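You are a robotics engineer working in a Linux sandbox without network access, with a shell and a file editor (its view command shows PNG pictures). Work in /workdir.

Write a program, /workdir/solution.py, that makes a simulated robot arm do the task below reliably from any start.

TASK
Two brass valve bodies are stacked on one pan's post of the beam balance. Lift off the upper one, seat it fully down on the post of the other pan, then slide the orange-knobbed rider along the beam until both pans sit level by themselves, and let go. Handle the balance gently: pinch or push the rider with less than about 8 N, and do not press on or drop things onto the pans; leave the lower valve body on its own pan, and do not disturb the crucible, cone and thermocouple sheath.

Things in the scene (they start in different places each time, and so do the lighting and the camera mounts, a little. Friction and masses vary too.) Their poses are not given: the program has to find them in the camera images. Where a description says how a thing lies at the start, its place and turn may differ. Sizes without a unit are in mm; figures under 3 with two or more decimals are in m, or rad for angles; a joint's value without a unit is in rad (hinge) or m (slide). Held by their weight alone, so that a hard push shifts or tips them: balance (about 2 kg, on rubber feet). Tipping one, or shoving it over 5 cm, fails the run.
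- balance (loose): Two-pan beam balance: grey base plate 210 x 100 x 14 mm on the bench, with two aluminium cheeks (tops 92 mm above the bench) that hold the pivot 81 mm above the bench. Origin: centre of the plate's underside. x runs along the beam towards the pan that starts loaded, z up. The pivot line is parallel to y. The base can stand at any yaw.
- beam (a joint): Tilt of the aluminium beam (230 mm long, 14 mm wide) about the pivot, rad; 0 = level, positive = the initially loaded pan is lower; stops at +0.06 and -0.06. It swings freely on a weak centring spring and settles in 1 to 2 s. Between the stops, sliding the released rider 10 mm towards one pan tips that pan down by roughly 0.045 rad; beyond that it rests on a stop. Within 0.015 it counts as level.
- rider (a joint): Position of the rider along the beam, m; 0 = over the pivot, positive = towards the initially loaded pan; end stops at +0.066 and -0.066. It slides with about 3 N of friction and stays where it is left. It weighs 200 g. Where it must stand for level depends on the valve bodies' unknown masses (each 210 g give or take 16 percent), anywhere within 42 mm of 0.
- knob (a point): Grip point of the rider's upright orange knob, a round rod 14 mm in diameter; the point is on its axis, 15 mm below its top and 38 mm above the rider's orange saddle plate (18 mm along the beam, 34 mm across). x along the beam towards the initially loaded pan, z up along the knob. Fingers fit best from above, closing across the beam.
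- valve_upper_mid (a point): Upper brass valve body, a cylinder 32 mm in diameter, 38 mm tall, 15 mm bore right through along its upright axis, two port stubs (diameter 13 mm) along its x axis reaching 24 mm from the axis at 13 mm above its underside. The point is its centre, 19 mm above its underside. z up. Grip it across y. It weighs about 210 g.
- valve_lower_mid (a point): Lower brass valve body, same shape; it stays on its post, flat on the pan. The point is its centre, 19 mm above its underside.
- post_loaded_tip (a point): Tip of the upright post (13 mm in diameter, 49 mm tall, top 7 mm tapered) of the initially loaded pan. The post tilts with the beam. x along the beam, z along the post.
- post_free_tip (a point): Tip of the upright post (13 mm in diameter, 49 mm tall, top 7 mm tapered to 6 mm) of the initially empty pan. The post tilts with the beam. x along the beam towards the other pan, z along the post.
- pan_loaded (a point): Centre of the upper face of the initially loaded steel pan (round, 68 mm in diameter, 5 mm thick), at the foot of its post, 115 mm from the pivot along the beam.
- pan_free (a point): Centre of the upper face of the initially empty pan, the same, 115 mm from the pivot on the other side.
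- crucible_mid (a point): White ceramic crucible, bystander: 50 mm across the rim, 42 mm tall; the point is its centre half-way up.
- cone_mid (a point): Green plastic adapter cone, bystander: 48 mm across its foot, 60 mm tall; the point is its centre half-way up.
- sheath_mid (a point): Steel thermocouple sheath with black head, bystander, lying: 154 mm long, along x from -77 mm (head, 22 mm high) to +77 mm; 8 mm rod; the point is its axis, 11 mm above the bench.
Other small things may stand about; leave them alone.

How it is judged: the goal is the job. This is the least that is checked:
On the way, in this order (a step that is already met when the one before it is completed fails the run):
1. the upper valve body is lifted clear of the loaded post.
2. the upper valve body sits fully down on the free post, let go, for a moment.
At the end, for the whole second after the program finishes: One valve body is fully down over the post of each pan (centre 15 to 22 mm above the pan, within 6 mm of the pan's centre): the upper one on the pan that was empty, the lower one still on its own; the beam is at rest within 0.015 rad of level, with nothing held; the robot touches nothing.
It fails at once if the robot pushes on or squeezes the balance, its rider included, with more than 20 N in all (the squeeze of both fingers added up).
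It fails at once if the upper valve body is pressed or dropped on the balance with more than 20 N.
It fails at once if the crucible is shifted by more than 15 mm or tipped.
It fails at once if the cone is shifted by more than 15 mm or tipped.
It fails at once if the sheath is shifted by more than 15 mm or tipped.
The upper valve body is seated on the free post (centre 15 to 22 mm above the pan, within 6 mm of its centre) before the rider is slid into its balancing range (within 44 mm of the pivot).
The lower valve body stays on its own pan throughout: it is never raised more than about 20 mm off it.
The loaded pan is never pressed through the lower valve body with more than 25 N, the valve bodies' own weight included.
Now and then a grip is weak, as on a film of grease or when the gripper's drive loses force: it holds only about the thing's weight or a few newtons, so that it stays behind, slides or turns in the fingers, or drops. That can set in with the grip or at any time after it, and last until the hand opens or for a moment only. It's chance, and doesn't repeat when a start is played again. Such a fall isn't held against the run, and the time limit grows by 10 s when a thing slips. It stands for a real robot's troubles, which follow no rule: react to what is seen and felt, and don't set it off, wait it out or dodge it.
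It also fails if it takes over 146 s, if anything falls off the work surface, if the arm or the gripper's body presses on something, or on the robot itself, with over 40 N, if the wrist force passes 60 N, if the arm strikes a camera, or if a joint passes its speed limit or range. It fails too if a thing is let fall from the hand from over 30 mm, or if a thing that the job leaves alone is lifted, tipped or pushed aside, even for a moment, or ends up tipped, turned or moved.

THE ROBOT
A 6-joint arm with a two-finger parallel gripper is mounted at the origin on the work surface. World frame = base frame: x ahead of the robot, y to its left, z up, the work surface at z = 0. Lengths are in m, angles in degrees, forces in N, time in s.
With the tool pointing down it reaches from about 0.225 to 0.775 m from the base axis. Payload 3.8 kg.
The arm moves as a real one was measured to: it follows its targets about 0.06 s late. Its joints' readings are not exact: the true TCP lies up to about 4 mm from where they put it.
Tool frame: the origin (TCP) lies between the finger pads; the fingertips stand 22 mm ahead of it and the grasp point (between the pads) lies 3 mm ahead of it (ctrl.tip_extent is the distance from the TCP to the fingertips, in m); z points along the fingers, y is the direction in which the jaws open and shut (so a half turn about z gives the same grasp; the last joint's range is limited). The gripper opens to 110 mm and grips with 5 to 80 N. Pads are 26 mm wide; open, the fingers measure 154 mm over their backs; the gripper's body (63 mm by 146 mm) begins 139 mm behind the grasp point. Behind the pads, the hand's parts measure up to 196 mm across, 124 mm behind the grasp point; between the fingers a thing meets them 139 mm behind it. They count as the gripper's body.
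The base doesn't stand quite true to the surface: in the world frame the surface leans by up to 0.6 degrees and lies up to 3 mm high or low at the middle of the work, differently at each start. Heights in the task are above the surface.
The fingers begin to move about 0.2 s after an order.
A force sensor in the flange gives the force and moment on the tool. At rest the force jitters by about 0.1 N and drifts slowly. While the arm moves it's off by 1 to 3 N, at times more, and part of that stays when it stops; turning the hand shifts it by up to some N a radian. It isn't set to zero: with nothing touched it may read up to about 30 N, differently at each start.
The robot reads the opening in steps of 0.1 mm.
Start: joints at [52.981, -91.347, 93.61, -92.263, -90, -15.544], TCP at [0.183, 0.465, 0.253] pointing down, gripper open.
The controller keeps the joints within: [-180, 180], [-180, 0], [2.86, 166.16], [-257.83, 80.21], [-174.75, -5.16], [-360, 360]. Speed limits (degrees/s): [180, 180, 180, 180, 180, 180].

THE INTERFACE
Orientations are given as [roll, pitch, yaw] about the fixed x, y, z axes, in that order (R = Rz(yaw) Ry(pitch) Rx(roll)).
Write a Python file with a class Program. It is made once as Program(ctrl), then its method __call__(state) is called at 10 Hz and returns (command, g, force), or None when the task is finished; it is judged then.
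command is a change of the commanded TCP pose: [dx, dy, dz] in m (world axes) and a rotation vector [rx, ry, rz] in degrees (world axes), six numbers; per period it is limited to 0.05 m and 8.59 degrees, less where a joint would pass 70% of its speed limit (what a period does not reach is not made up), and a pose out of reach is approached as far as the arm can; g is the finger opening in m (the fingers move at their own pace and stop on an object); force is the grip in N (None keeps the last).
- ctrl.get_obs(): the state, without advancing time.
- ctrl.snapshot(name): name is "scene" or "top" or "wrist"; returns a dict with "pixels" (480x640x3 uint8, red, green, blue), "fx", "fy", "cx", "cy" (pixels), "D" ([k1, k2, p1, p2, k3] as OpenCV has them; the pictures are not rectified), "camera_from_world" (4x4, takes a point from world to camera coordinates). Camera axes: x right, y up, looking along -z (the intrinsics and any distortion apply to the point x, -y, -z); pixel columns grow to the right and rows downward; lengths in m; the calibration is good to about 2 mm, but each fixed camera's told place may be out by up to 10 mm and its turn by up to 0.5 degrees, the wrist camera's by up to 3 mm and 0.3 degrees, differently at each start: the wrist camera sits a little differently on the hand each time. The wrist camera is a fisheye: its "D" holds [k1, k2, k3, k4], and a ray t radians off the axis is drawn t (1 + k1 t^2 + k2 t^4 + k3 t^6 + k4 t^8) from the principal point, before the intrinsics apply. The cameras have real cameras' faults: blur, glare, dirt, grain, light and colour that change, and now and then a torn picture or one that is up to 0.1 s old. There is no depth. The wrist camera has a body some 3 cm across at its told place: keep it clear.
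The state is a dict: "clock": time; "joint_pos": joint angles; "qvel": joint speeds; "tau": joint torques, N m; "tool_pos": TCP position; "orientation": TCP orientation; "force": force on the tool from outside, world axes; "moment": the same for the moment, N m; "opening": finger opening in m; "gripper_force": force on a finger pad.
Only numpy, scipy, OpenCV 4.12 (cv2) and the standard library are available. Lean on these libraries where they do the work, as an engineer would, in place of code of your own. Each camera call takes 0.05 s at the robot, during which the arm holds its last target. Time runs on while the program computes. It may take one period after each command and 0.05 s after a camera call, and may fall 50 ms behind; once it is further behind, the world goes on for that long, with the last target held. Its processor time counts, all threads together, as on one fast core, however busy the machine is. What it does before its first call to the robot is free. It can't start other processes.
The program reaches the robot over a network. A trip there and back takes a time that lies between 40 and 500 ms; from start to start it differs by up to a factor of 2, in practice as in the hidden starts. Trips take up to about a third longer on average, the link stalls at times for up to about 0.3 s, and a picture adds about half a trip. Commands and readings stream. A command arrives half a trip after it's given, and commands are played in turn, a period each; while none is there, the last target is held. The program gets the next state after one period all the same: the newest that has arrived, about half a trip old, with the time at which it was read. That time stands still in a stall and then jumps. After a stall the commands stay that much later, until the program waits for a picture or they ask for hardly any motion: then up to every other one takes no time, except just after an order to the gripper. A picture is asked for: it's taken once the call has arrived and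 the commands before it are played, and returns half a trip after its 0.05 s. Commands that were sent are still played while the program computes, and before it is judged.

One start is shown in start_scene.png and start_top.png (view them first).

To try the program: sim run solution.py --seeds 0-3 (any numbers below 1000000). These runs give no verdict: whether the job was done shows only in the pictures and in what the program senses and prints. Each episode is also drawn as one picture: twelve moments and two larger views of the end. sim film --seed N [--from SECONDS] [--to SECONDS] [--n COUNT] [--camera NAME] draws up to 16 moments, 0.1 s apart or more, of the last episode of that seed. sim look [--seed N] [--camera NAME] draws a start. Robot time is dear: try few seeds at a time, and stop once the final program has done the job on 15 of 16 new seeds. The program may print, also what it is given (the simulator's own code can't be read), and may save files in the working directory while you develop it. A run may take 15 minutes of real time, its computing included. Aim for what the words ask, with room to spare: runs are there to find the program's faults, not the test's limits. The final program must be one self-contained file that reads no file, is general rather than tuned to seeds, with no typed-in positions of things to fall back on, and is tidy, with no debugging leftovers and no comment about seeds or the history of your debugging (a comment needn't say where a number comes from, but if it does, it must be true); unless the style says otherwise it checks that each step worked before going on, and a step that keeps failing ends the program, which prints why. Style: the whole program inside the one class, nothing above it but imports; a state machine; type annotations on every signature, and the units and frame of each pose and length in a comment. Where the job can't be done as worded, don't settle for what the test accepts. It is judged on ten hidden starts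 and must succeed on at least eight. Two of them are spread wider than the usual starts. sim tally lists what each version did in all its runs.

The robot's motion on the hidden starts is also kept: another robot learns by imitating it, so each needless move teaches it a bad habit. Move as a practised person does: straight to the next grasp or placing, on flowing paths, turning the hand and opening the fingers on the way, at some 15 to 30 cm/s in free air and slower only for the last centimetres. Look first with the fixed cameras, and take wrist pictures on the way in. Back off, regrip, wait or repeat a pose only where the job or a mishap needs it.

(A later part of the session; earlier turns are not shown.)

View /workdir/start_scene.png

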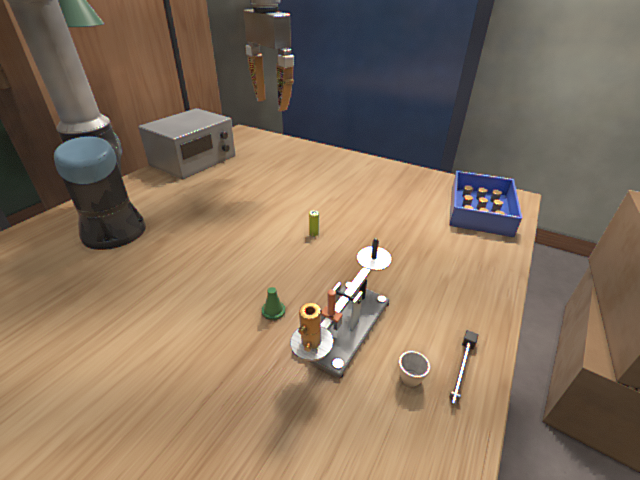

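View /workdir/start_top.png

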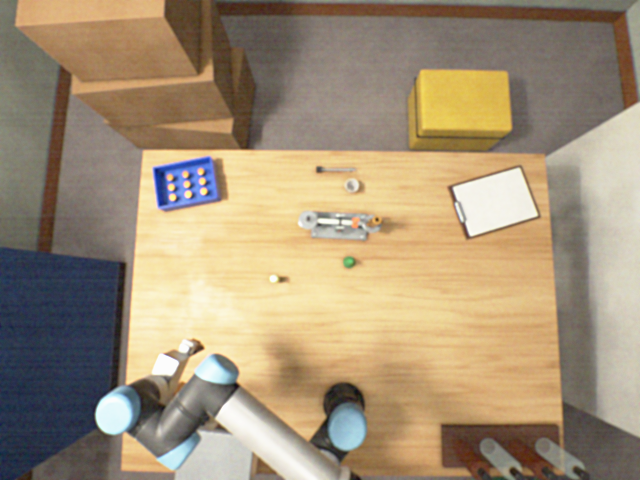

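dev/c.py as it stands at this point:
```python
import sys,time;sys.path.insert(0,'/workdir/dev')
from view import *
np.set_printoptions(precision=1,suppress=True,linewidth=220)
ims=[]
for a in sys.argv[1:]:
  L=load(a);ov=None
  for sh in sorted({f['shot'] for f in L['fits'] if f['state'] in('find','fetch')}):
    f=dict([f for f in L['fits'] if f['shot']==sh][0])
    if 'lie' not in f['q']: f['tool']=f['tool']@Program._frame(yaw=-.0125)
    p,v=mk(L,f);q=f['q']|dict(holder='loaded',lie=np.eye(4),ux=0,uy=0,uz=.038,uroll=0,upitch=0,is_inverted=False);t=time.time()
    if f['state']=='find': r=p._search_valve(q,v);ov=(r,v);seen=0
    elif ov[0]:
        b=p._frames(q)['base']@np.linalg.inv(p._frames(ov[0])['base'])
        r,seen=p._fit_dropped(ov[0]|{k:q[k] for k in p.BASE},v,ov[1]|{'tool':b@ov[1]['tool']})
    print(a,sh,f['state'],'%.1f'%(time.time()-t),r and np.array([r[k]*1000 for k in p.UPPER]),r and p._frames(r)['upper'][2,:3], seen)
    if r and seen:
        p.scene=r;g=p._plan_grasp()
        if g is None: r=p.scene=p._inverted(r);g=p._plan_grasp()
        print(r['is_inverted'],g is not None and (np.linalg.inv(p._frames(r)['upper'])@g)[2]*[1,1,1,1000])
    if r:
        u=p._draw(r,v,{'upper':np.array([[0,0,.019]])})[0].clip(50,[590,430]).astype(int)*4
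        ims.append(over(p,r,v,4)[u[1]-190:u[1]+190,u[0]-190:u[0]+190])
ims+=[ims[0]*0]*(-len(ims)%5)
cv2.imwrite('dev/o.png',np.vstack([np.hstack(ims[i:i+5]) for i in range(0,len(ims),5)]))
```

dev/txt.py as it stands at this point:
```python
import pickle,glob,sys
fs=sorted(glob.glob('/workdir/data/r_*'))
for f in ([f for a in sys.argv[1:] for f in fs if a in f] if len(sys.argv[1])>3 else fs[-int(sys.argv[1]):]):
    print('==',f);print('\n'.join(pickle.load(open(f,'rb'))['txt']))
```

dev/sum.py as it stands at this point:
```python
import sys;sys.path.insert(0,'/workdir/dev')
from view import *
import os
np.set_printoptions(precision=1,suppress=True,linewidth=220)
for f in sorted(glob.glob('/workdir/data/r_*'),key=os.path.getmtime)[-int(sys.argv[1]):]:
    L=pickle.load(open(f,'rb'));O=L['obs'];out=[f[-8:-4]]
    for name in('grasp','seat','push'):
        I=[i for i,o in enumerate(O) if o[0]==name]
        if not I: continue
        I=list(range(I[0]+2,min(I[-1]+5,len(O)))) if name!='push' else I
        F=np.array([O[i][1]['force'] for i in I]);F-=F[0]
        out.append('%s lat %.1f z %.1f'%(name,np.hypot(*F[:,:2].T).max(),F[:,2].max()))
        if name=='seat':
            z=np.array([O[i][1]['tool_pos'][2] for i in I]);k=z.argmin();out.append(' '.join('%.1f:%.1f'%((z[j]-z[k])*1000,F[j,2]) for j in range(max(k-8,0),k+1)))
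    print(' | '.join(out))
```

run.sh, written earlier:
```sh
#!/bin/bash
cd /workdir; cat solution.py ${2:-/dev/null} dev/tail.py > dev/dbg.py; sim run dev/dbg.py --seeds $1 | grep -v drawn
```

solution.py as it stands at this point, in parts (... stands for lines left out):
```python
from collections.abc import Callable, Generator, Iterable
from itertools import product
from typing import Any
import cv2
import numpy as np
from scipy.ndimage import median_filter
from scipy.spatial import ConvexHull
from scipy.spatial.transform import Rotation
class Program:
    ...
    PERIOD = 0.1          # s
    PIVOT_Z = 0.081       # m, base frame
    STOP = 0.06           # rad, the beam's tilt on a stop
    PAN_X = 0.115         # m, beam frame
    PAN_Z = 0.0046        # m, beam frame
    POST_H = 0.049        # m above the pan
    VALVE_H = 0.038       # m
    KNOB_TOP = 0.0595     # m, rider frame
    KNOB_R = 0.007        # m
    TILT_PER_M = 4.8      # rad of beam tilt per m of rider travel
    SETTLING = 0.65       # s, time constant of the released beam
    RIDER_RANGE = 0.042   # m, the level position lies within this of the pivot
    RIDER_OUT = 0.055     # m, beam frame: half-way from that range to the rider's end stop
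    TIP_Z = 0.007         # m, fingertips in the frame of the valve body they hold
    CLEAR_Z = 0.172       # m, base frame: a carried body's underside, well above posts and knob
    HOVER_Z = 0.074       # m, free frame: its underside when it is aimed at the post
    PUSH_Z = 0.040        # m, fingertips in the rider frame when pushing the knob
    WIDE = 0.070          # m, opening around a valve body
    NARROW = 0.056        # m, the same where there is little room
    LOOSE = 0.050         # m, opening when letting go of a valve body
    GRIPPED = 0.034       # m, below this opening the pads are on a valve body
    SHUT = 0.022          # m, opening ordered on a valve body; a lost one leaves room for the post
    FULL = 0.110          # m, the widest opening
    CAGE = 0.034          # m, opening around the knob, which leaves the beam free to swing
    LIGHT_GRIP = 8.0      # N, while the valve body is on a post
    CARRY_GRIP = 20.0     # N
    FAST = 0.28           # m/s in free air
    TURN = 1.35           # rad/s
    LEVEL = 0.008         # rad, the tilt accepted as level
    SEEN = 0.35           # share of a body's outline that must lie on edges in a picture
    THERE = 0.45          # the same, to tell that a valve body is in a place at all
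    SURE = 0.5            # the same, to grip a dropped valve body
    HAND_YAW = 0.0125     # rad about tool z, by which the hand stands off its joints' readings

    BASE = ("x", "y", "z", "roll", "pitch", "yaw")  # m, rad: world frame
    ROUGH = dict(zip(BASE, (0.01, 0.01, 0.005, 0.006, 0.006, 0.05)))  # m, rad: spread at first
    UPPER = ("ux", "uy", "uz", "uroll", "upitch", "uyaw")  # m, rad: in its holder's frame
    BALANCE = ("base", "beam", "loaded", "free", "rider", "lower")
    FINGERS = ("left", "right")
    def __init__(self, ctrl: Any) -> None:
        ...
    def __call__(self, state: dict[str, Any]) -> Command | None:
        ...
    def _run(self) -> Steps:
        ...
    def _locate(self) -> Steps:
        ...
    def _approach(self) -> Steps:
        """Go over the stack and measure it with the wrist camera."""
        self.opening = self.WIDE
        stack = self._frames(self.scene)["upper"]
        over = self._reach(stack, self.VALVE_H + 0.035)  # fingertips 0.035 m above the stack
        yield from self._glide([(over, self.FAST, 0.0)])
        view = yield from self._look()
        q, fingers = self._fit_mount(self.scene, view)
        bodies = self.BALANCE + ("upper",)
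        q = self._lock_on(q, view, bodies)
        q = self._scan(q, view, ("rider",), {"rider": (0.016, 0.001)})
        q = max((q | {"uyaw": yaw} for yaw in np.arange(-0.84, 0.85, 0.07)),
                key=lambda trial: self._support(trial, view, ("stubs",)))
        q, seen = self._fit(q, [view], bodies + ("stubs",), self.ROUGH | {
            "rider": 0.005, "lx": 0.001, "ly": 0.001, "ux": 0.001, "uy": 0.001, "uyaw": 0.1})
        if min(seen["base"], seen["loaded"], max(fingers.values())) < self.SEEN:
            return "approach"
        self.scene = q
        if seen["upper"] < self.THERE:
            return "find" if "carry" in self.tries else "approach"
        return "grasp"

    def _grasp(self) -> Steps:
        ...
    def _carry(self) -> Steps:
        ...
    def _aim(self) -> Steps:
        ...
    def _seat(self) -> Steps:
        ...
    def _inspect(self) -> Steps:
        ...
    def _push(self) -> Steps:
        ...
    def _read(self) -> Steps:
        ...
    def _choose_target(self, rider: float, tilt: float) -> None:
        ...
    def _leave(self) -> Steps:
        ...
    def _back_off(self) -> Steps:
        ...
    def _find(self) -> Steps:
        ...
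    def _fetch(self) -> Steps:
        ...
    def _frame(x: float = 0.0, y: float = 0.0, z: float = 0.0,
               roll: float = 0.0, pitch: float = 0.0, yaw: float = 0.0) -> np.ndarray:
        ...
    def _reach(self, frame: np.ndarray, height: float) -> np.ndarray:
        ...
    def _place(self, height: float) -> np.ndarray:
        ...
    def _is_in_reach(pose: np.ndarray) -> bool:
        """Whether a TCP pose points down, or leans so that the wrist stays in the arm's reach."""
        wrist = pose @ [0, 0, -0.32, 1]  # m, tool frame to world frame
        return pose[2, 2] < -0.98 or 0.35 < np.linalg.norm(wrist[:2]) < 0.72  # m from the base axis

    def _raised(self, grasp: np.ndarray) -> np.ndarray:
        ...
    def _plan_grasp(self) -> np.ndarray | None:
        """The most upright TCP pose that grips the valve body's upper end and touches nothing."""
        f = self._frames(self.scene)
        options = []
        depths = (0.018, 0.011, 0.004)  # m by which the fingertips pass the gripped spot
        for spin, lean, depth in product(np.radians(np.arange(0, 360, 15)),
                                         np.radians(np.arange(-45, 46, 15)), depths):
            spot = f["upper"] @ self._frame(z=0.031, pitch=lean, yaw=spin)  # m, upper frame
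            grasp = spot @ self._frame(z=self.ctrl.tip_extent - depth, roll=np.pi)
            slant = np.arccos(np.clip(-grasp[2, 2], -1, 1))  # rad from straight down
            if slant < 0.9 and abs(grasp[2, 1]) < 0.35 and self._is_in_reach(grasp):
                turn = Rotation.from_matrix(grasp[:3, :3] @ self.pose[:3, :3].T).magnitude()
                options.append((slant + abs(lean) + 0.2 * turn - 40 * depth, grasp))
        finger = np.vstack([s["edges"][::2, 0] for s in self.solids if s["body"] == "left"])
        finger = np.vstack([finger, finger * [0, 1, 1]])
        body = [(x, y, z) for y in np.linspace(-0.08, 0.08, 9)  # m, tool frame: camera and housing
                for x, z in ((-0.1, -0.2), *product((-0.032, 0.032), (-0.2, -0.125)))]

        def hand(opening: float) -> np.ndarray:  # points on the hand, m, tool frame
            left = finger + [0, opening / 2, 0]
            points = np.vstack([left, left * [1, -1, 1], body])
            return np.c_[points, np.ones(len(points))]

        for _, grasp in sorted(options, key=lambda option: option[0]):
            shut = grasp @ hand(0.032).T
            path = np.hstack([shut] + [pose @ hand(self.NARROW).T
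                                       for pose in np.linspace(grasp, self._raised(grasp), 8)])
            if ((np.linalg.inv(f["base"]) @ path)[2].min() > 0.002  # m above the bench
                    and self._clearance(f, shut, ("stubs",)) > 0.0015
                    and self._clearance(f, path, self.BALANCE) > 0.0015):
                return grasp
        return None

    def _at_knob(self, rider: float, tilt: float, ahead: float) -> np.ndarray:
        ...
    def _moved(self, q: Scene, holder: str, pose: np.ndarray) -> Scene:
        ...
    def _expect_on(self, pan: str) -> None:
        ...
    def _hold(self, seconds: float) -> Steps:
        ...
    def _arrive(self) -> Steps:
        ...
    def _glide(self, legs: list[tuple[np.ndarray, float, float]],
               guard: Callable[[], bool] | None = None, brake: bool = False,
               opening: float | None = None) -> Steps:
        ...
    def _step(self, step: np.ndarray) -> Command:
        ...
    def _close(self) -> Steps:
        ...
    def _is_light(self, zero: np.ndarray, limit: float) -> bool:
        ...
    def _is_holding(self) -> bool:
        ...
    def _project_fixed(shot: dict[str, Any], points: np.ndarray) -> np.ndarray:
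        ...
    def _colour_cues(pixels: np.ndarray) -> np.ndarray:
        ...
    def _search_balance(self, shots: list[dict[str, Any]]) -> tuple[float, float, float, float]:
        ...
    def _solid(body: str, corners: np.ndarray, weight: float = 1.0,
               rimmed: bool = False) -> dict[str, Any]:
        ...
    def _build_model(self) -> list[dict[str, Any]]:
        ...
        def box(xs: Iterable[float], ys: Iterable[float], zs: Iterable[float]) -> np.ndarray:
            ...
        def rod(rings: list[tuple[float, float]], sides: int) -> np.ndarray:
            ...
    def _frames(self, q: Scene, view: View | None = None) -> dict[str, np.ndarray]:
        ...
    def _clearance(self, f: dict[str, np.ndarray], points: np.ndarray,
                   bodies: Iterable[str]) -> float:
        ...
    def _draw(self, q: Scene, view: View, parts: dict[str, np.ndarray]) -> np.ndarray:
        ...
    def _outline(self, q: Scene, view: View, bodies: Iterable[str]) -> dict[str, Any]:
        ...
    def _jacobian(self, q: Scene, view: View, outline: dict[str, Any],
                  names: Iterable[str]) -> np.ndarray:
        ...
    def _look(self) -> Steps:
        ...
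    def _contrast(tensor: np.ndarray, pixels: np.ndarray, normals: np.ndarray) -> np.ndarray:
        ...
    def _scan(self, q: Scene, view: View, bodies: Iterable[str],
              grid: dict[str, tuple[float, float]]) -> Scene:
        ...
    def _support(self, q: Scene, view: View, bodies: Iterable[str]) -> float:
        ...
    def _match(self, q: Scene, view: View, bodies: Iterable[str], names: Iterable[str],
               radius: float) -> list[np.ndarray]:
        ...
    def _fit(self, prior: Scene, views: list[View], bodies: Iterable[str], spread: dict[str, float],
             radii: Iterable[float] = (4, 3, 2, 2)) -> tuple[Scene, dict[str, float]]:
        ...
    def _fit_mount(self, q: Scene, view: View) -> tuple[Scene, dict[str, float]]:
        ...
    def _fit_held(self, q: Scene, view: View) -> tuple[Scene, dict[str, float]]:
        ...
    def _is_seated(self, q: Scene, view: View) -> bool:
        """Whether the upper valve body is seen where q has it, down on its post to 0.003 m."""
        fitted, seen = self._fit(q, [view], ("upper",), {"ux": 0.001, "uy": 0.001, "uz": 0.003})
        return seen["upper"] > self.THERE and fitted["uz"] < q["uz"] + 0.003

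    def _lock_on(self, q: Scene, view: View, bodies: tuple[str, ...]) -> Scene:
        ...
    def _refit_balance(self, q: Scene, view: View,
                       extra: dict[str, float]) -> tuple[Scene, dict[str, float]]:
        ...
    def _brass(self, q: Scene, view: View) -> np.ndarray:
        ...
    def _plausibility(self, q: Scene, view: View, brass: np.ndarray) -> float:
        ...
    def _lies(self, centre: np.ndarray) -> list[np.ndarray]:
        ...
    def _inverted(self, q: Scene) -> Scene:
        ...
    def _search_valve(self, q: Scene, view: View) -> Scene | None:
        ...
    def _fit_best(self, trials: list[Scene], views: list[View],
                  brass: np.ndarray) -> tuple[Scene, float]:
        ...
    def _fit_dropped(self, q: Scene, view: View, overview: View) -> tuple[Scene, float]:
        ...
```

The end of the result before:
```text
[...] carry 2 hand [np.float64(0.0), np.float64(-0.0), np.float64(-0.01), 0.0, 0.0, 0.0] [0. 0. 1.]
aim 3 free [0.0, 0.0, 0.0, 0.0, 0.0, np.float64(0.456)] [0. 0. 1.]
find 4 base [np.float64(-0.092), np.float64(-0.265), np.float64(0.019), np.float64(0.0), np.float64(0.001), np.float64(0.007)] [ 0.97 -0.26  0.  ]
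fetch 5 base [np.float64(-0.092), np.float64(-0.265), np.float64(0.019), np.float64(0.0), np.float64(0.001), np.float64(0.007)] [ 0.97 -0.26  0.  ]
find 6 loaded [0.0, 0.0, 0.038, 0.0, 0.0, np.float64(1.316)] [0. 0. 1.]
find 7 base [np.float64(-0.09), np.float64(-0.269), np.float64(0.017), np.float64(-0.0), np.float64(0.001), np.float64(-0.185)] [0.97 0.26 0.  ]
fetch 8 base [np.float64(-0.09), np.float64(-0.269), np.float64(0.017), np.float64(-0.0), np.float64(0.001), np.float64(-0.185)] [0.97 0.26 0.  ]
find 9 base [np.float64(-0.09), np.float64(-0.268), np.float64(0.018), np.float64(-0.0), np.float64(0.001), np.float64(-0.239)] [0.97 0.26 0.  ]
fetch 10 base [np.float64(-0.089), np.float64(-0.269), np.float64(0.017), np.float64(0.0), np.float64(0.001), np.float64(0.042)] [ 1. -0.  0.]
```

```bash
cd /workdir && python3 dev/c.py fb7a; python3 - <<'EOF'
import pickle,glob,sys,numpy as np
sys.path.insert(0,'/workdir')
from solution import Program
L=pickle.load(open(glob.glob('/workdir/data/r_*fb7a.pkl')[0],'rb'))
class C: tip_extent=.022
p=Program(C());p.scene=L['scenes'][-1][2];p.pose=L['obs'][-1][2]
print(p._frames(p.scene)['upper'].round(3))
print(L['obs'][-1][1]['joint_pos'])
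p._is_in_reach=lambda g:True
for i in range(2):
    g=p._plan_grasp(); print(g if g is None else (g.round(3),np.linalg.norm((g@[0,0,-.32,1])[:2]))); p.scene=p._inverted(p.scene)
EOF
python3 dev/txt.py 1 | grep -A3 FETCH
```

View /workdir/dev/o.png

```text
fb7a 4 find 1.5 [ -90.2 -269.2   17.3    0.     0.5   12.6] [-0.  1.  0.] 0
fb7a 5 fetch 3.4 [ -89.9 -269.    17.3    0.1    2.6   31.2] [ 0.4 -0.9 -0. ] 0.5413738828716856
True False
fb7a 6 find 1.4 None None 0
fb7a 7 find 1.4 [ -89.7 -269.5   17.4   -0.3    1.  -185.6] [-0.  1.  0.] 0
fb7a 8 fetch 2.8 [ -89.6 -269.3   17.4   -0.1    2.3   69.1] [ 0.4 -0.9 -0. ] 0.478743664326112
True False
fb7a 9 find 1.3 [ -90.  -267.8   18.4   -0.1    0.7 -243.6] [-0.  1.  0.] 0
fb7a 10 fetch 2.7 [ -89.9 -269.    16.3   -0.7    3.1 -234.4] [ 0.5 -0.9 -0. ] 0.5336192275538589
True False
[[ 0.11  -0.066  0.992  0.419]
 [ 0.864 -0.487 -0.129 -0.307]
 [ 0.491  0.871  0.004  0.018]
 [ 0.     0.     0.     1.   ]]
[-43.89315077 -89.56430417  95.09701382 -96.05064478 -89.9603326
 -33.97662643]
None
None
13.0 FETCH op 110.0 gf 0.0 
   16.0 x=571.5 y=-59.5 z=-1.3 roll=-11.0 pitch=-5.3 yaw=6111.3 | bas 0.67 bea 0.76 loa 0.40 fre 0.56 rid 0.57 low 0.66
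   16.0 ux=-93.6 uy=-271.9 uz=6.4 uroll=0.4 upitch=1.6 uyaw=35.6 | upp 0.58
   16.0 ux=-92.9 uy=-269.1 uz=10.9 uroll=0.5 upitch=1.9 uyaw=23.8 | upp 0.46
--
21.6 FETCH op 110.0 gf 0.0 
   24.4 x=571.6 y=-59.7 z=-0.8 roll=-8.8 pitch=-3.2 yaw=6111.1 | bas 0.69 bea 0.77 loa 0.41 fre 0.62 rid 0.54 low 0.68
   24.4 ux=-89.7 uy=-269.2 uz=17.0 uroll=-1.0 upitch=3.3 uyaw=-194.3 | upp 0.48
   24.4 ux=-89.7 uy=-269.2 uz=17.0 uroll=-1.0 upitch=3.1 uyaw=-196.2 | upp 0.48
--
27.8 FETCH op 110.0 gf 0.0 
   30.9 x=571.6 y=-59.6 z=-1.1 roll=-10.1 pitch=-5.2 yaw=6112.0 | bas 0.66 bea 0.77 loa 0.49 fre 0.56 rid 0.45 low 0.63
   30.9 ux=-90.2 uy=-269.0 uz=16.7 uroll=-0.3 upitch=1.4 uyaw=-236.7 | upp 0.50
   30.9 ux=-90.1 uy=-268.9 uz=17.0 uroll=-0.3 upitch=1.4 uyaw=-232.4 | upp 0.50
```

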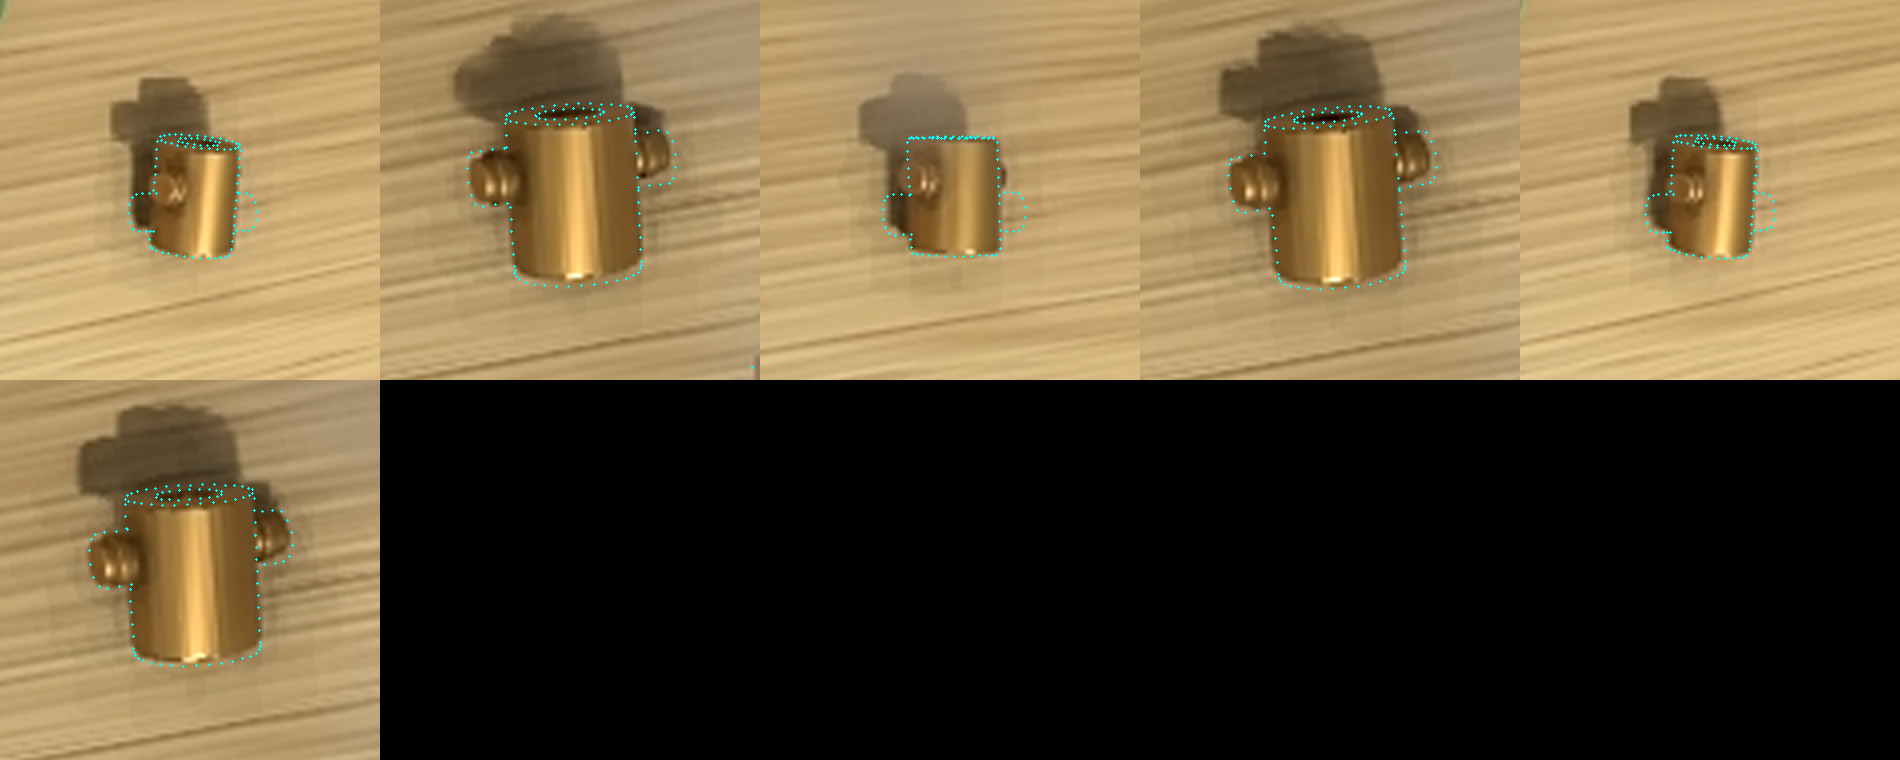

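```bash
cd /workdir && cat > dev/g.py <<'EOF'
import pickle,glob,sys,numpy as np
from itertools import product
sys.path.insert(0,'/workdir')
from solution import Program
L=pickle.load(open(glob.glob('/workdir/data/r_*fb7a.pkl')[0],'rb'))
class C: tip_extent=.022
p=self=Program(C());p.scene=L['scenes'][-1][2];p.pose=L['obs'][-1][2]
finger = np.vstack([s["edges"][::2, 0] for s in self.solids if s["body"] == "left"])
finger = np.vstack([finger, finger * [0, 1, 1]])
body = [(x, y, z) for y in np.linspace(-0.08, 0.08, 9) for x, z in ((-0.1, -0.2), *product((-0.032, 0.032), (-0.2, -0.125)))]
def hand(opening):
    left = finger + [0, opening / 2, 0]
    points = np.vstack([left, left * [1, -1, 1], body])
    return np.c_[points, np.ones(len(points))]
for i in range(2):
  f=p._frames(p.scene);print('inverted',p.scene['is_inverted'])
  for spin,lean,depth in product(np.radians(np.arange(0,360,15)),np.radians(np.arange(-45,46,15)),(.018,.011,.004,0)):
    grasp=f["upper"] @ self._frame(z=0.031, pitch=lean, yaw=spin)@ self._frame(z=.022 - depth, roll=np.pi)
    slant=np.arccos(-grasp[2,2])
    if slant<.9 and abs(grasp[2,1])<.35:
        shut = grasp @ hand(0.032).T
        path = np.hstack([shut] + [pose @ hand(self.NARROW).T for pose in np.linspace(grasp, self._raised(grasp), 8)])
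        print('%4.0f %4.0f %4.1f slant %.2f jaw %.2f wrist %.2f bench %.1f stubs %.1f'%(np.degrees(spin),np.degrees(lean),depth*1e3,slant,grasp[2,1],np.linalg.norm((grasp@[0,0,-.32,1])[:2]),(np.linalg.inv(f["base"]) @ path)[2].min()*1e3,self._clearance(f, shut, ("stubs",))*1e3))
  p.scene=p._inverted(p.scene)
EOF
python3 dev/g.py; ls data/r_*.pkl | wc -l; python3 dev/c.py 0d23 cb10 a044 fcba 2>&1 | grep -A1 fetch
```

```text
inverted True
  45   45 18.0 slant 0.82 jaw -0.27 wrist 0.74 bench -11.3 stubs -3.4
  45   45 11.0 slant 0.82 jaw -0.27 wrist 0.74 bench -6.5 stubs -3.7
  45   45  4.0 slant 0.82 jaw -0.27 wrist 0.75 bench -1.7 stubs -3.3
  45   45  0.0 slant 0.82 jaw -0.27 wrist 0.75 bench 1.0 stubs -3.4
  60   45 18.0 slant 0.78 jaw -0.01 wrist 0.76 bench -4.3 stubs -4.1
  60   45 11.0 slant 0.78 jaw -0.01 wrist 0.76 bench 0.7 stubs -5.6
  60   45  4.0 slant 0.78 jaw -0.01 wrist 0.76 bench 5.6 stubs -4.1
  60   45  0.0 slant 0.78 jaw -0.01 wrist 0.77 bench 8.4 stubs -4.3
  75   45 18.0 slant 0.81 jaw 0.25 wrist 0.78 bench -11.3 stubs -5.2
  75   45 11.0 slant 0.81 jaw 0.25 wrist 0.78 bench -6.5 stubs -5.0
  75   45  4.0 slant 0.81 jaw 0.25 wrist 0.79 bench -1.7 stubs -3.0
  75   45  0.0 slant 0.81 jaw 0.25 wrist 0.79 bench 1.0 stubs -3.5
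 225  -45 18.0 slant 0.82 jaw 0.27 wrist 0.74 bench -11.3 stubs -3.4
 225  -45 11.0 slant 0.82 jaw 0.27 wrist 0.74 bench -6.5 stubs -3.7
 225  -45  4.0 slant 0.82 jaw 0.27 wrist 0.75 bench -1.7 stubs -3.3
 225  -45  0.0 slant 0.82 jaw 0.27 wrist 0.75 bench 1.0 stubs -3.4
 240  -45 18.0 slant 0.78 jaw 0.01 wrist 0.76 bench -4.3 stubs -4.1
 240  -45 11.0 slant 0.78 jaw 0.01 wrist 0.76 bench 0.7 stubs -4.3
 240  -45  4.0 slant 0.78 jaw 0.01 wrist 0.76 bench 5.6 stubs -4.1
 240  -45  0.0 slant 0.78 jaw 0.01 wrist 0.77 bench 8.4 stubs -4.1
 255  -45 18.0 slant 0.81 jaw -0.25 wrist 0.78 bench -11.3 stubs -5.2
 255  -45 11.0 slant 0.81 jaw -0.25 wrist 0.78 bench -6.5 stubs -5.0
 255  -45  4.0 slant 0.81 jaw -0.25 wrist 0.79 bench -1.7 stubs -3.6
 255  -45  0.0 slant 0.81 jaw -0.25 wrist 0.79 bench 1.0 stubs -5.2
inverted False
 105  -45 18.0 slant 0.82 jaw 0.25 wrist 0.38 bench -11.3 stubs -3.5
 105  -45 11.0 slant 0.82 jaw 0.25 wrist 0.38 bench -6.5 stubs -2.3
 105  -45  4.0 slant 0.82 jaw 0.25 wrist 0.38 bench -1.7 stubs 0.2
 105  -45  0.0 slant 0.82 jaw 0.25 wrist 0.38 bench 1.0 stubs 3.6
 120  -45 18.0 slant 0.79 jaw -0.01 wrist 0.34 bench -4.3 stubs -4.8
 120  -45 11.0 slant 0.79 jaw -0.01 wrist 0.34 bench 0.7 stubs 0.2
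 120  -45  4.0 slant 0.79 jaw -0.01 wrist 0.33 bench 5.6 stubs 1.0
 120  -45  0.0 slant 0.79 jaw -0.01 wrist 0.33 bench 8.5 stubs 3.0
 135  -45 18.0 slant 0.83 jaw -0.27 wrist 0.30 bench -11.3 stubs -1.2
 135  -45 11.0 slant 0.83 jaw -0.27 wrist 0.29 bench -6.5 stubs 3.0
 135  -45  4.0 slant 0.83 jaw -0.27 wrist 0.29 bench -1.7 stubs 4.3
 135  -45  0.0 slant 0.83 jaw -0.27 wrist 0.29 bench 1.0 stubs 4.9
 285   45 18.0 slant 0.82 jaw -0.25 wrist 0.38 bench -11.3 stubs -4.0
 285   45 11.0 slant 0.82 jaw -0.25 wrist 0.38 bench -6.5 stubs -2.3
 285   45  4.0 slant 0.82 jaw -0.25 wrist 0.38 bench -1.7 stubs 0.2
 285   45  0.0 slant 0.82 jaw -0.25 wrist 0.38 bench 1.0 stubs 3.6
 300   45 18.0 slant 0.79 jaw 0.01 wrist 0.34 bench -4.3 stubs -4.4
 300   45 11.0 slant 0.79 jaw 0.01 wrist 0.34 bench 0.7 stubs 0.2
 300   45  4.0 slant 0.79 jaw 0.01 wrist 0.33 bench 5.6 stubs 1.0
 300   45  0.0 slant 0.79 jaw 0.01 wrist 0.33 bench 8.5 stubs 3.0
 315   45 18.0 slant 0.83 jaw 0.27 wrist 0.30 bench -11.3 stubs -1.4
 315   45 11.0 slant 0.83 jaw 0.27 wrist 0.29 bench -6.5 stubs 3.0
 315   45  4.0 slant 0.83 jaw 0.27 wrist 0.29 bench -1.7 stubs 4.3
 315   45  0.0 slant 0.83 jaw 0.27 wrist 0.29 bench 1.0 stubs 4.9
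31
0d23 6 fetch 2.4 [-14.4  77.3 102.2  26.1  14.  238. ] [ 0.6  0.8 -0. ] 0.0
cb10 4 find 1.7 [ 84.9   0.7 141.8 100.9 -52.4 146.7] [-0.   1.   0.1] 0
cb10 5 fetch 3.5 [ 87.9  -2.1 117.5  19.4   4.  -25.9] [ 0.  0. -1.] 0.34856209225124785
True [-0.  0. -1. 49.]
--
cb10 10 fetch 0.0 None None 0
a044 4 find 1.4 [ -84.  -273.9   17.8    0.     1.1    9. ] [-0.  1.  0.] 0
a044 5 fetch 2.9 [ -84.3 -274.1   17.3    0.1    4.4   21.4] [ 0.4 -0.9  0. ] 0.5091729513028773
True False
--
a044 7 fetch 3.1 [ -82.7 -273.7   19.3    0.    -0.1   41. ] [ 0.5 -0.9 -0. ] 0.4587528880049543
True False
```

```bash
cd /workdir && python3 - <<'EOF'
import pickle,glob,numpy as np,os
np.set_printoptions(precision=2,suppress=True,linewidth=200)
fs=sorted(glob.glob('data/r_*.pkl'),key=os.path.getmtime)[-7:]
for f in fs:
    L=pickle.load(open(f,'rb'))
    P=np.array([o[2] for o in L['obs']]); k=P[:,2,2].argmax()
    print(f,L['txt'][-1][:60],'maxlean',np.degrees(np.arccos(-P[k,2,2])).round(),'tcp',P[k,:3,3],'z',P[k,:3,2],'wrist',np.linalg.norm((P[k]@[0,0,-.32,1])[:2]).round(3),L['obs'][min(k+4,len(P)-1)][1]['joint_pos'])
EOF
cat dev/inj2.py; ls pics | grep _39
```

```text
data/r_219945_f621.pkl END done: the valve body is moved and the beam is level 40.5 maxlean 4.0 tcp [ 0.44 -0.06  0.14] z [ 0.06 -0.03 -1.  ] wrist 0.421 [ -25.52 -100.21  117.78 -111.1   -89.94 -183.69]
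data/r_220321_fcba.pkl END find 25.6 maxlean 59.0 tcp [ 0.54 -0.24  0.2 ] z [-0.18 -0.84 -0.52] wrist 0.594 [  -9.72  -70.85   98.21 -113.82 -145.17  -86.21]
data/r_220321_ce68.pkl END done: the valve body is moved and the beam is level 47.4 maxlean 50.0 tcp [0.42 0.25 0.2 ] z [ 0.61 -0.47 -0.64] wrist 0.46 [  43.36  -89.25  120.37 -131.53 -139.39 -104.67]
data/r_220321_b80e.pkl END done: the valve body is moved and the beam is level 34.9 maxlean 51.0 tcp [ 0.43 -0.3   0.17] z [ 0.67  0.38 -0.63] wrist 0.474 [ -79.49  -85.2   118.96 -101.89  -43.17 -121.08]
data/r_220862_fcbd.pkl END done: the valve body is moved and the beam is level 53.9 maxlean 48.0 tcp [ 0.38 -0.12  0.21] z [ 0.06 -0.74 -0.67] wrist 0.375 [  -4.88 -105.37  128.82 -122.91 -133.42  -10.09]
data/r_221256_3b53.pkl END done: the valve body is moved and the beam is level 37.2 maxlean 5.0 tcp [0.47 0.08 0.15] z [ 0.03 -0.07 -1.  ] wrist 0.473 [  -3.5   -93.    110.18 -109.2   -93.95 -128.03]
data/r_221392_fb7a.pkl END stopped: the dropped valve body lies where the fingers c maxlean 4.0 tcp [ 0.69 -0.08  0.14] z [-0.06  0.01 -1.  ] wrist 0.714 [-17.28 -59.77  68.35 -95.02 -90.57 -32.25]

_P0=Program
class Program(_P0):
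    def _carry(s):
        if s.tries['carry']>1: return (yield from super()._carry())
        s.grip=20
        B=s._frames(s.scene)['base']
        spot=min(((B@[x,0,0,1])[:3] for x in(-.25,.25)),key=lambda p:abs(np.hypot(*p[:2])-.5))
        up=s._raised(s.pose);a=up.copy();a[:2,3]=spot[:2]
        b=max((a@s._frame(roll=k*.85) for k in(-1,1)),key=lambda T:T[:2,2]@spot[:2]);c=b.copy();c[2,3]=.06
        yield from s._glide([(up,.15,0),(a,.28,.2),(b,.28,.3),(c,.15,0)])
        s.opening=.08
        yield from s._hold(1.)
        yield from s._glide([(b,.2,0),(a,.2,0)])
        s._expect_on('loaded')
        return 'find'
film_35_39.png
```

View /workdir/pics/film_35_39.png

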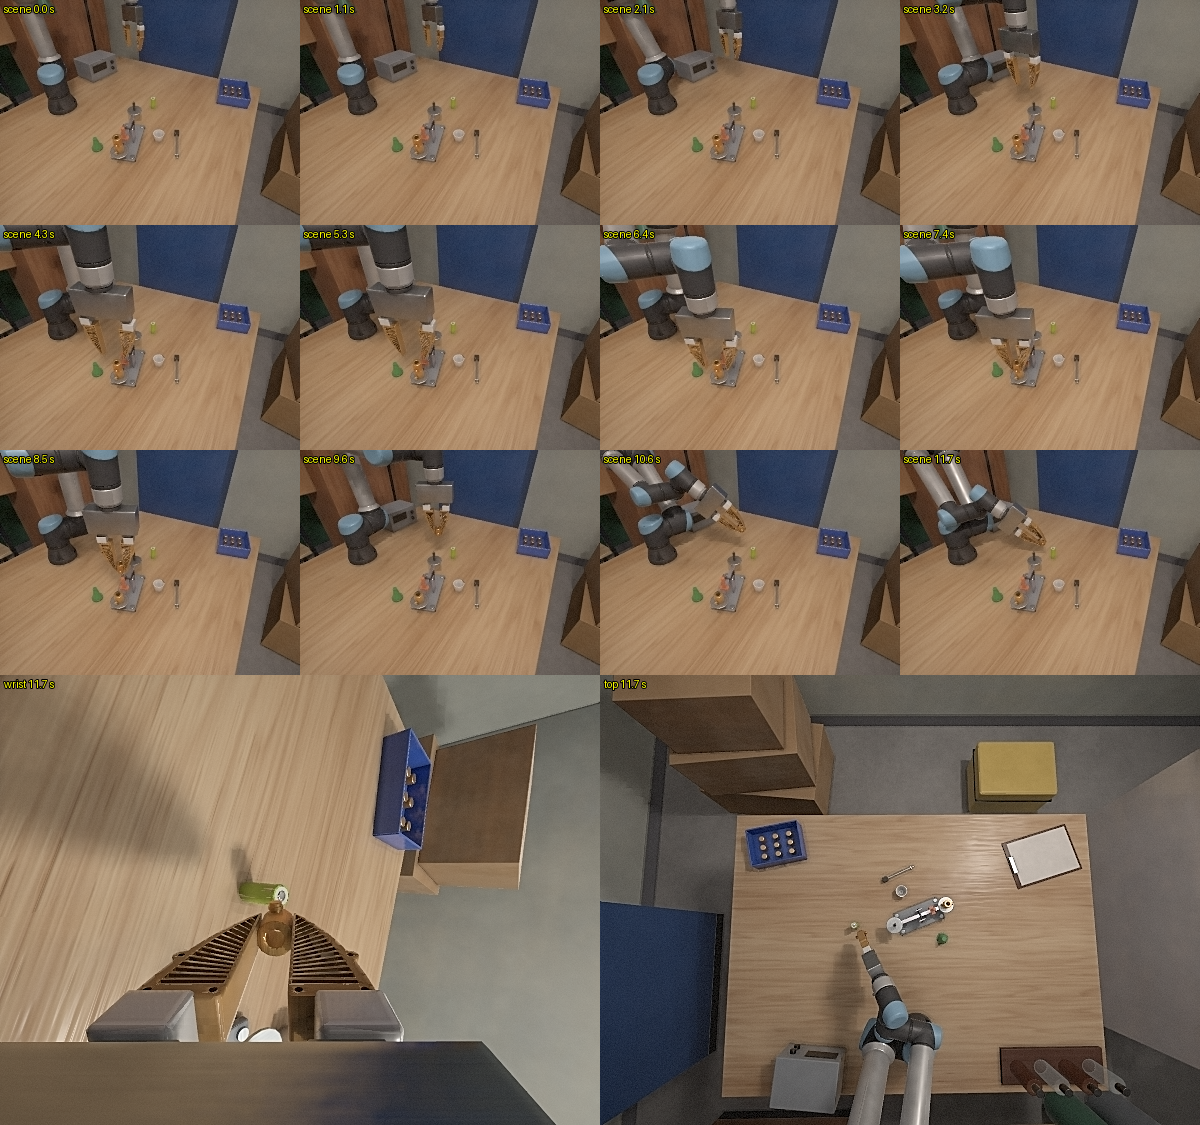

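```bash
cd /workdir && cat > dev/tidy3.py <<'EOF'
s=open('/workdir/solution.py').read()
def r(a,b):
    global s
    assert s.count(a)==1,(s.count(a),a)
    s=s.replace(a,b)
r('0.35 < np.linalg.norm(wrist','0.31 < np.linalg.norm(wrist')
r('(0.018, 0.011, 0.004)  # m by','(0.018, 0.011, 0.005, 0.001)  # m by')
r('''    SURE = 0.5            # the same, to grip a dropped valve body
''','')
r('self.SURE','self.THERE')
open('/workdir/solution.py','w').write(s)
EOF
python3 dev/tidy3.py; python3 dev/c.py fb7a a044 | grep -A1 fetch; dev/run.sh 31 dev/inj.py; python3 dev/txt.py 1 | grep -v '^   .*uroll'; python3 dev/sum.py 1; ls -t pics | head -1
```

```text
fb7a 5 fetch 3.1 [ -89.9 -269.    17.3    0.1    2.6   31.2] [ 0.4 -0.9 -0. ] 0.5413738828716856
False [ 0.7  0.  -0.7 45.8]
--
fb7a 8 fetch 3.0 [ -89.6 -269.3   17.4   -0.1    2.3   69.1] [ 0.4 -0.9 -0. ] 0.478743664326112
False [ 0.7  0.  -0.7 45.8]
--
fb7a 10 fetch 3.2 [ -89.9 -269.    16.3   -0.7    3.1 -234.4] [ 0.5 -0.9 -0. ] 0.5336192275538589
False [ 0.7  0.  -0.7 45.8]
--
a044 5 fetch 3.0 [ -84.3 -274.1   17.3    0.1    4.4   21.4] [ 0.4 -0.9  0. ] 0.5091729513028773
False [ 0.7  0.  -0.7 45.8]
--
a044 7 fetch 3.0 [ -82.7 -273.7   19.3    0.    -0.1   41. ] [ 0.5 -0.9 -0. ] 0.4587528880049543
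False [ 0.7  0.  -0.7 45.8]
seed 31: ran (67.29 s, 5.81 s of it while the program computed)
  peaks (forces smoothed over 0.04 s; joint_speed as a share of its limit): {'wrist_N': 5.81, 'joint_speed': 0.67}
  printed:
    inject at 14
    stopped: step 'find' did not work in 6 tries
    data/r_221674_7d95.pkl locate approach grasp carry aim find fetch carry find find fetch carry find fetch carry find find fetch | tilt 0.0429 
1 run
== /workdir/data/r_221674_7d95.pkl
0.0 LOCATE op 110.6 gf 0.0 
0.0 APPROACH op 110.6 gf 0.0 
   5.4 mx=1.0 my=2.6 mz=-1.0 | lef 0.62 rig 0.68
   5.4 x=571.6 y=-57.4 z=-1.5 roll=-1.7 pitch=3.2 yaw=6110.2 | bas 0.63 bea 0.74 loa 0.71 fre 0.70 rid 0.56 low 0.53 upp 0.72
   5.4 x=571.5 y=-57.4 z=-1.5 roll=-1.9 pitch=2.3 yaw=6110.3 rider=59.4 lx=0.4 ly=-0.3 ux=0.3 uy=-0.0 uyaw=456.0 | bas 0.62 bea 0.80 loa 0.74 fre 0.65 rid 0.83 low 0.61 upp 0.72 stu 0.27
5.4 GRASP op 70.0 gf 0.0 
7.8 CARRY op 29.9 gf 8.0 
9.6 AIM op 29.1 gf 20.0 
11.1 FIND op 22.1 gf 0.0 
   13.1 x=572.0 y=-59.6 z=-0.6 roll=-6.4 pitch=-5.6 yaw=6112.4 | bas 0.81 bea 0.81 loa 0.80 fre 0.77 rid 0.80 low 0.74
   13.1 x=572.0 y=-59.7 z=-0.8 roll=-7.4 pitch=-7.0 yaw=6113.0 tilt=53.1 rider=60.1 | bas 0.81 bea 0.82 loa 0.80 fre 0.78 rid 0.80 low 0.74 upp 0.11
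   13.1 ux=0.8 uy=-0.4 uz=-1.2 | upp 0.13
   13.1 ux=0.4 uy=-0.3 uz=38.6 | upp 0.31
13.1 FETCH op 110.0 gf 0.0 
   16.2 x=571.4 y=-59.6 z=-1.2 roll=-11.1 pitch=-4.7 yaw=6112.5 | bas 0.68 bea 0.77 loa 0.41 fre 0.56 rid 0.44 low 0.65
20.5 CARRY op 28.3 gf 7.7 
22.7 FIND op 49.9 gf 0.0 
   25.2 x=571.8 y=-58.7 z=-0.8 roll=-0.6 pitch=-4.1 yaw=6111.7 | bas 0.69 bea 0.81 loa 0.69 fre 0.85 rid 0.72 low 0.80
   25.2 x=571.8 y=-58.6 z=-0.8 roll=0.1 pitch=-4.7 yaw=6111.8 tilt=53.4 rider=60.3 | bas 0.72 bea 0.81 loa 0.69 fre 0.85 rid 0.74 low 0.80 upp 0.11
   25.2 ux=0.3 uy=-0.3 uz=-2.5 | upp 0.12
   25.2 ux=-0.1 uy=0.3 uz=36.6 | upp 0.36
25.2 FIND op 110.0 gf 0.0 
   27.8 x=571.7 y=-59.6 z=-0.8 roll=-4.4 pitch=-8.3 yaw=6110.4 | bas 0.80 bea 0.90 loa 0.00 fre 0.69 rid 0.58 low 0.00
   27.8 x=571.8 y=-59.7 z=-0.1 roll=-4.8 pitch=-8.3 yaw=6110.0 tilt=46.6 rider=59.4 | bas 0.80 bea 0.89 loa 0.00 fre 0.68 rid 0.56 low 0.00 upp 0.00
   27.8 ux=-0.7 uy=-0.7 uz=-0.3 | upp 0.07
   27.8 ux=0.0 uy=0.0 uz=38.0 | upp 0.00
27.8 FETCH op 110.0 gf 0.0 
   30.6 x=571.5 y=-59.9 z=-0.8 roll=-12.0 pitch=-4.3 yaw=6111.2 | bas 0.65 bea 0.76 loa 0.29 fre 0.56 rid 0.49 low 0.73
35.1 CARRY op 26.7 gf 7.5 
37.3 FIND op 50.1 gf 0.0 
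   40.1 x=571.8 y=-59.7 z=-0.7 roll=-8.1 pitch=-3.4 yaw=6112.9 | bas 0.81 bea 0.79 loa 0.80 fre 0.74 rid 0.81 low 0.71
   40.1 x=571.9 y=-59.7 z=-0.8 roll=-7.6 pitch=-6.1 yaw=6112.8 tilt=51.7 rider=60.0 | bas 0.82 bea 0.79 loa 0.82 fre 0.75 rid 0.78 low 0.71 upp 0.13
   40.1 ux=0.2 uy=0.7 uz=-1.7 | upp 0.15
   40.1 ux=0.3 uy=-0.3 uz=37.5 | upp 0.39
40.1 FETCH op 110.0 gf 0.0 
   43.2 x=571.6 y=-59.5 z=-1.3 roll=-11.2 pitch=-5.1 yaw=6110.5 | bas 0.66 bea 0.79 loa 0.36 fre 0.62 rid 0.50 low 0.65
48.0 CARRY op 27.1 gf 8.0 
50.2 FIND op 50.1 gf 0.0 
   52.8 x=571.8 y=-58.7 z=-0.9 roll=-0.3 pitch=-3.3 yaw=6111.5 | bas 0.70 bea 0.79 loa 0.70 fre 0.85 rid 0.71 low 0.80
   52.8 x=571.9 y=-58.7 z=-0.8 roll=0.4 pitch=-4.8 yaw=6111.7 tilt=54.0 rider=60.3 | bas 0.70 bea 0.80 loa 0.70 fre 0.85 rid 0.76 low 0.80 upp 0.08
   52.8 ux=0.2 uy=-0.9 uz=-3.0 | upp 0.14
   52.8 ux=0.0 uy=0.3 uz=35.6 | upp 0.31
52.8 FIND op 110.0 gf 0.0 
   55.4 x=571.6 y=-59.6 z=-0.7 roll=-4.2 pitch=-7.5 yaw=6110.4 | bas 0.80 bea 0.89 loa 0.00 fre 0.68 rid 0.58 low 0.00
   55.4 x=571.7 y=-59.7 z=0.1 roll=-4.5 pitch=-7.1 yaw=6109.9 tilt=42.9 rider=59.3 | bas 0.79 bea 0.89 loa 0.00 fre 0.68 rid 0.56 low 0.00 upp 0.00
   55.4 ux=-1.4 uy=-1.0 uz=-0.1 | upp 0.13
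   55.4 ux=0.0 uy=0.0 uz=38.0 | upp 0.00
55.4 FETCH op 110.0 gf 0.0 
   58.4 x=571.6 y=-59.9 z=-0.8 roll=-11.7 pitch=-3.5 yaw=6111.6 | bas 0.66 bea 0.70 loa 0.34 fre 0.54 rid 0.51 low 0.74
END find 65.4
7d95 | grasp lat 1.6 z 1.3
film_38_31.png
```

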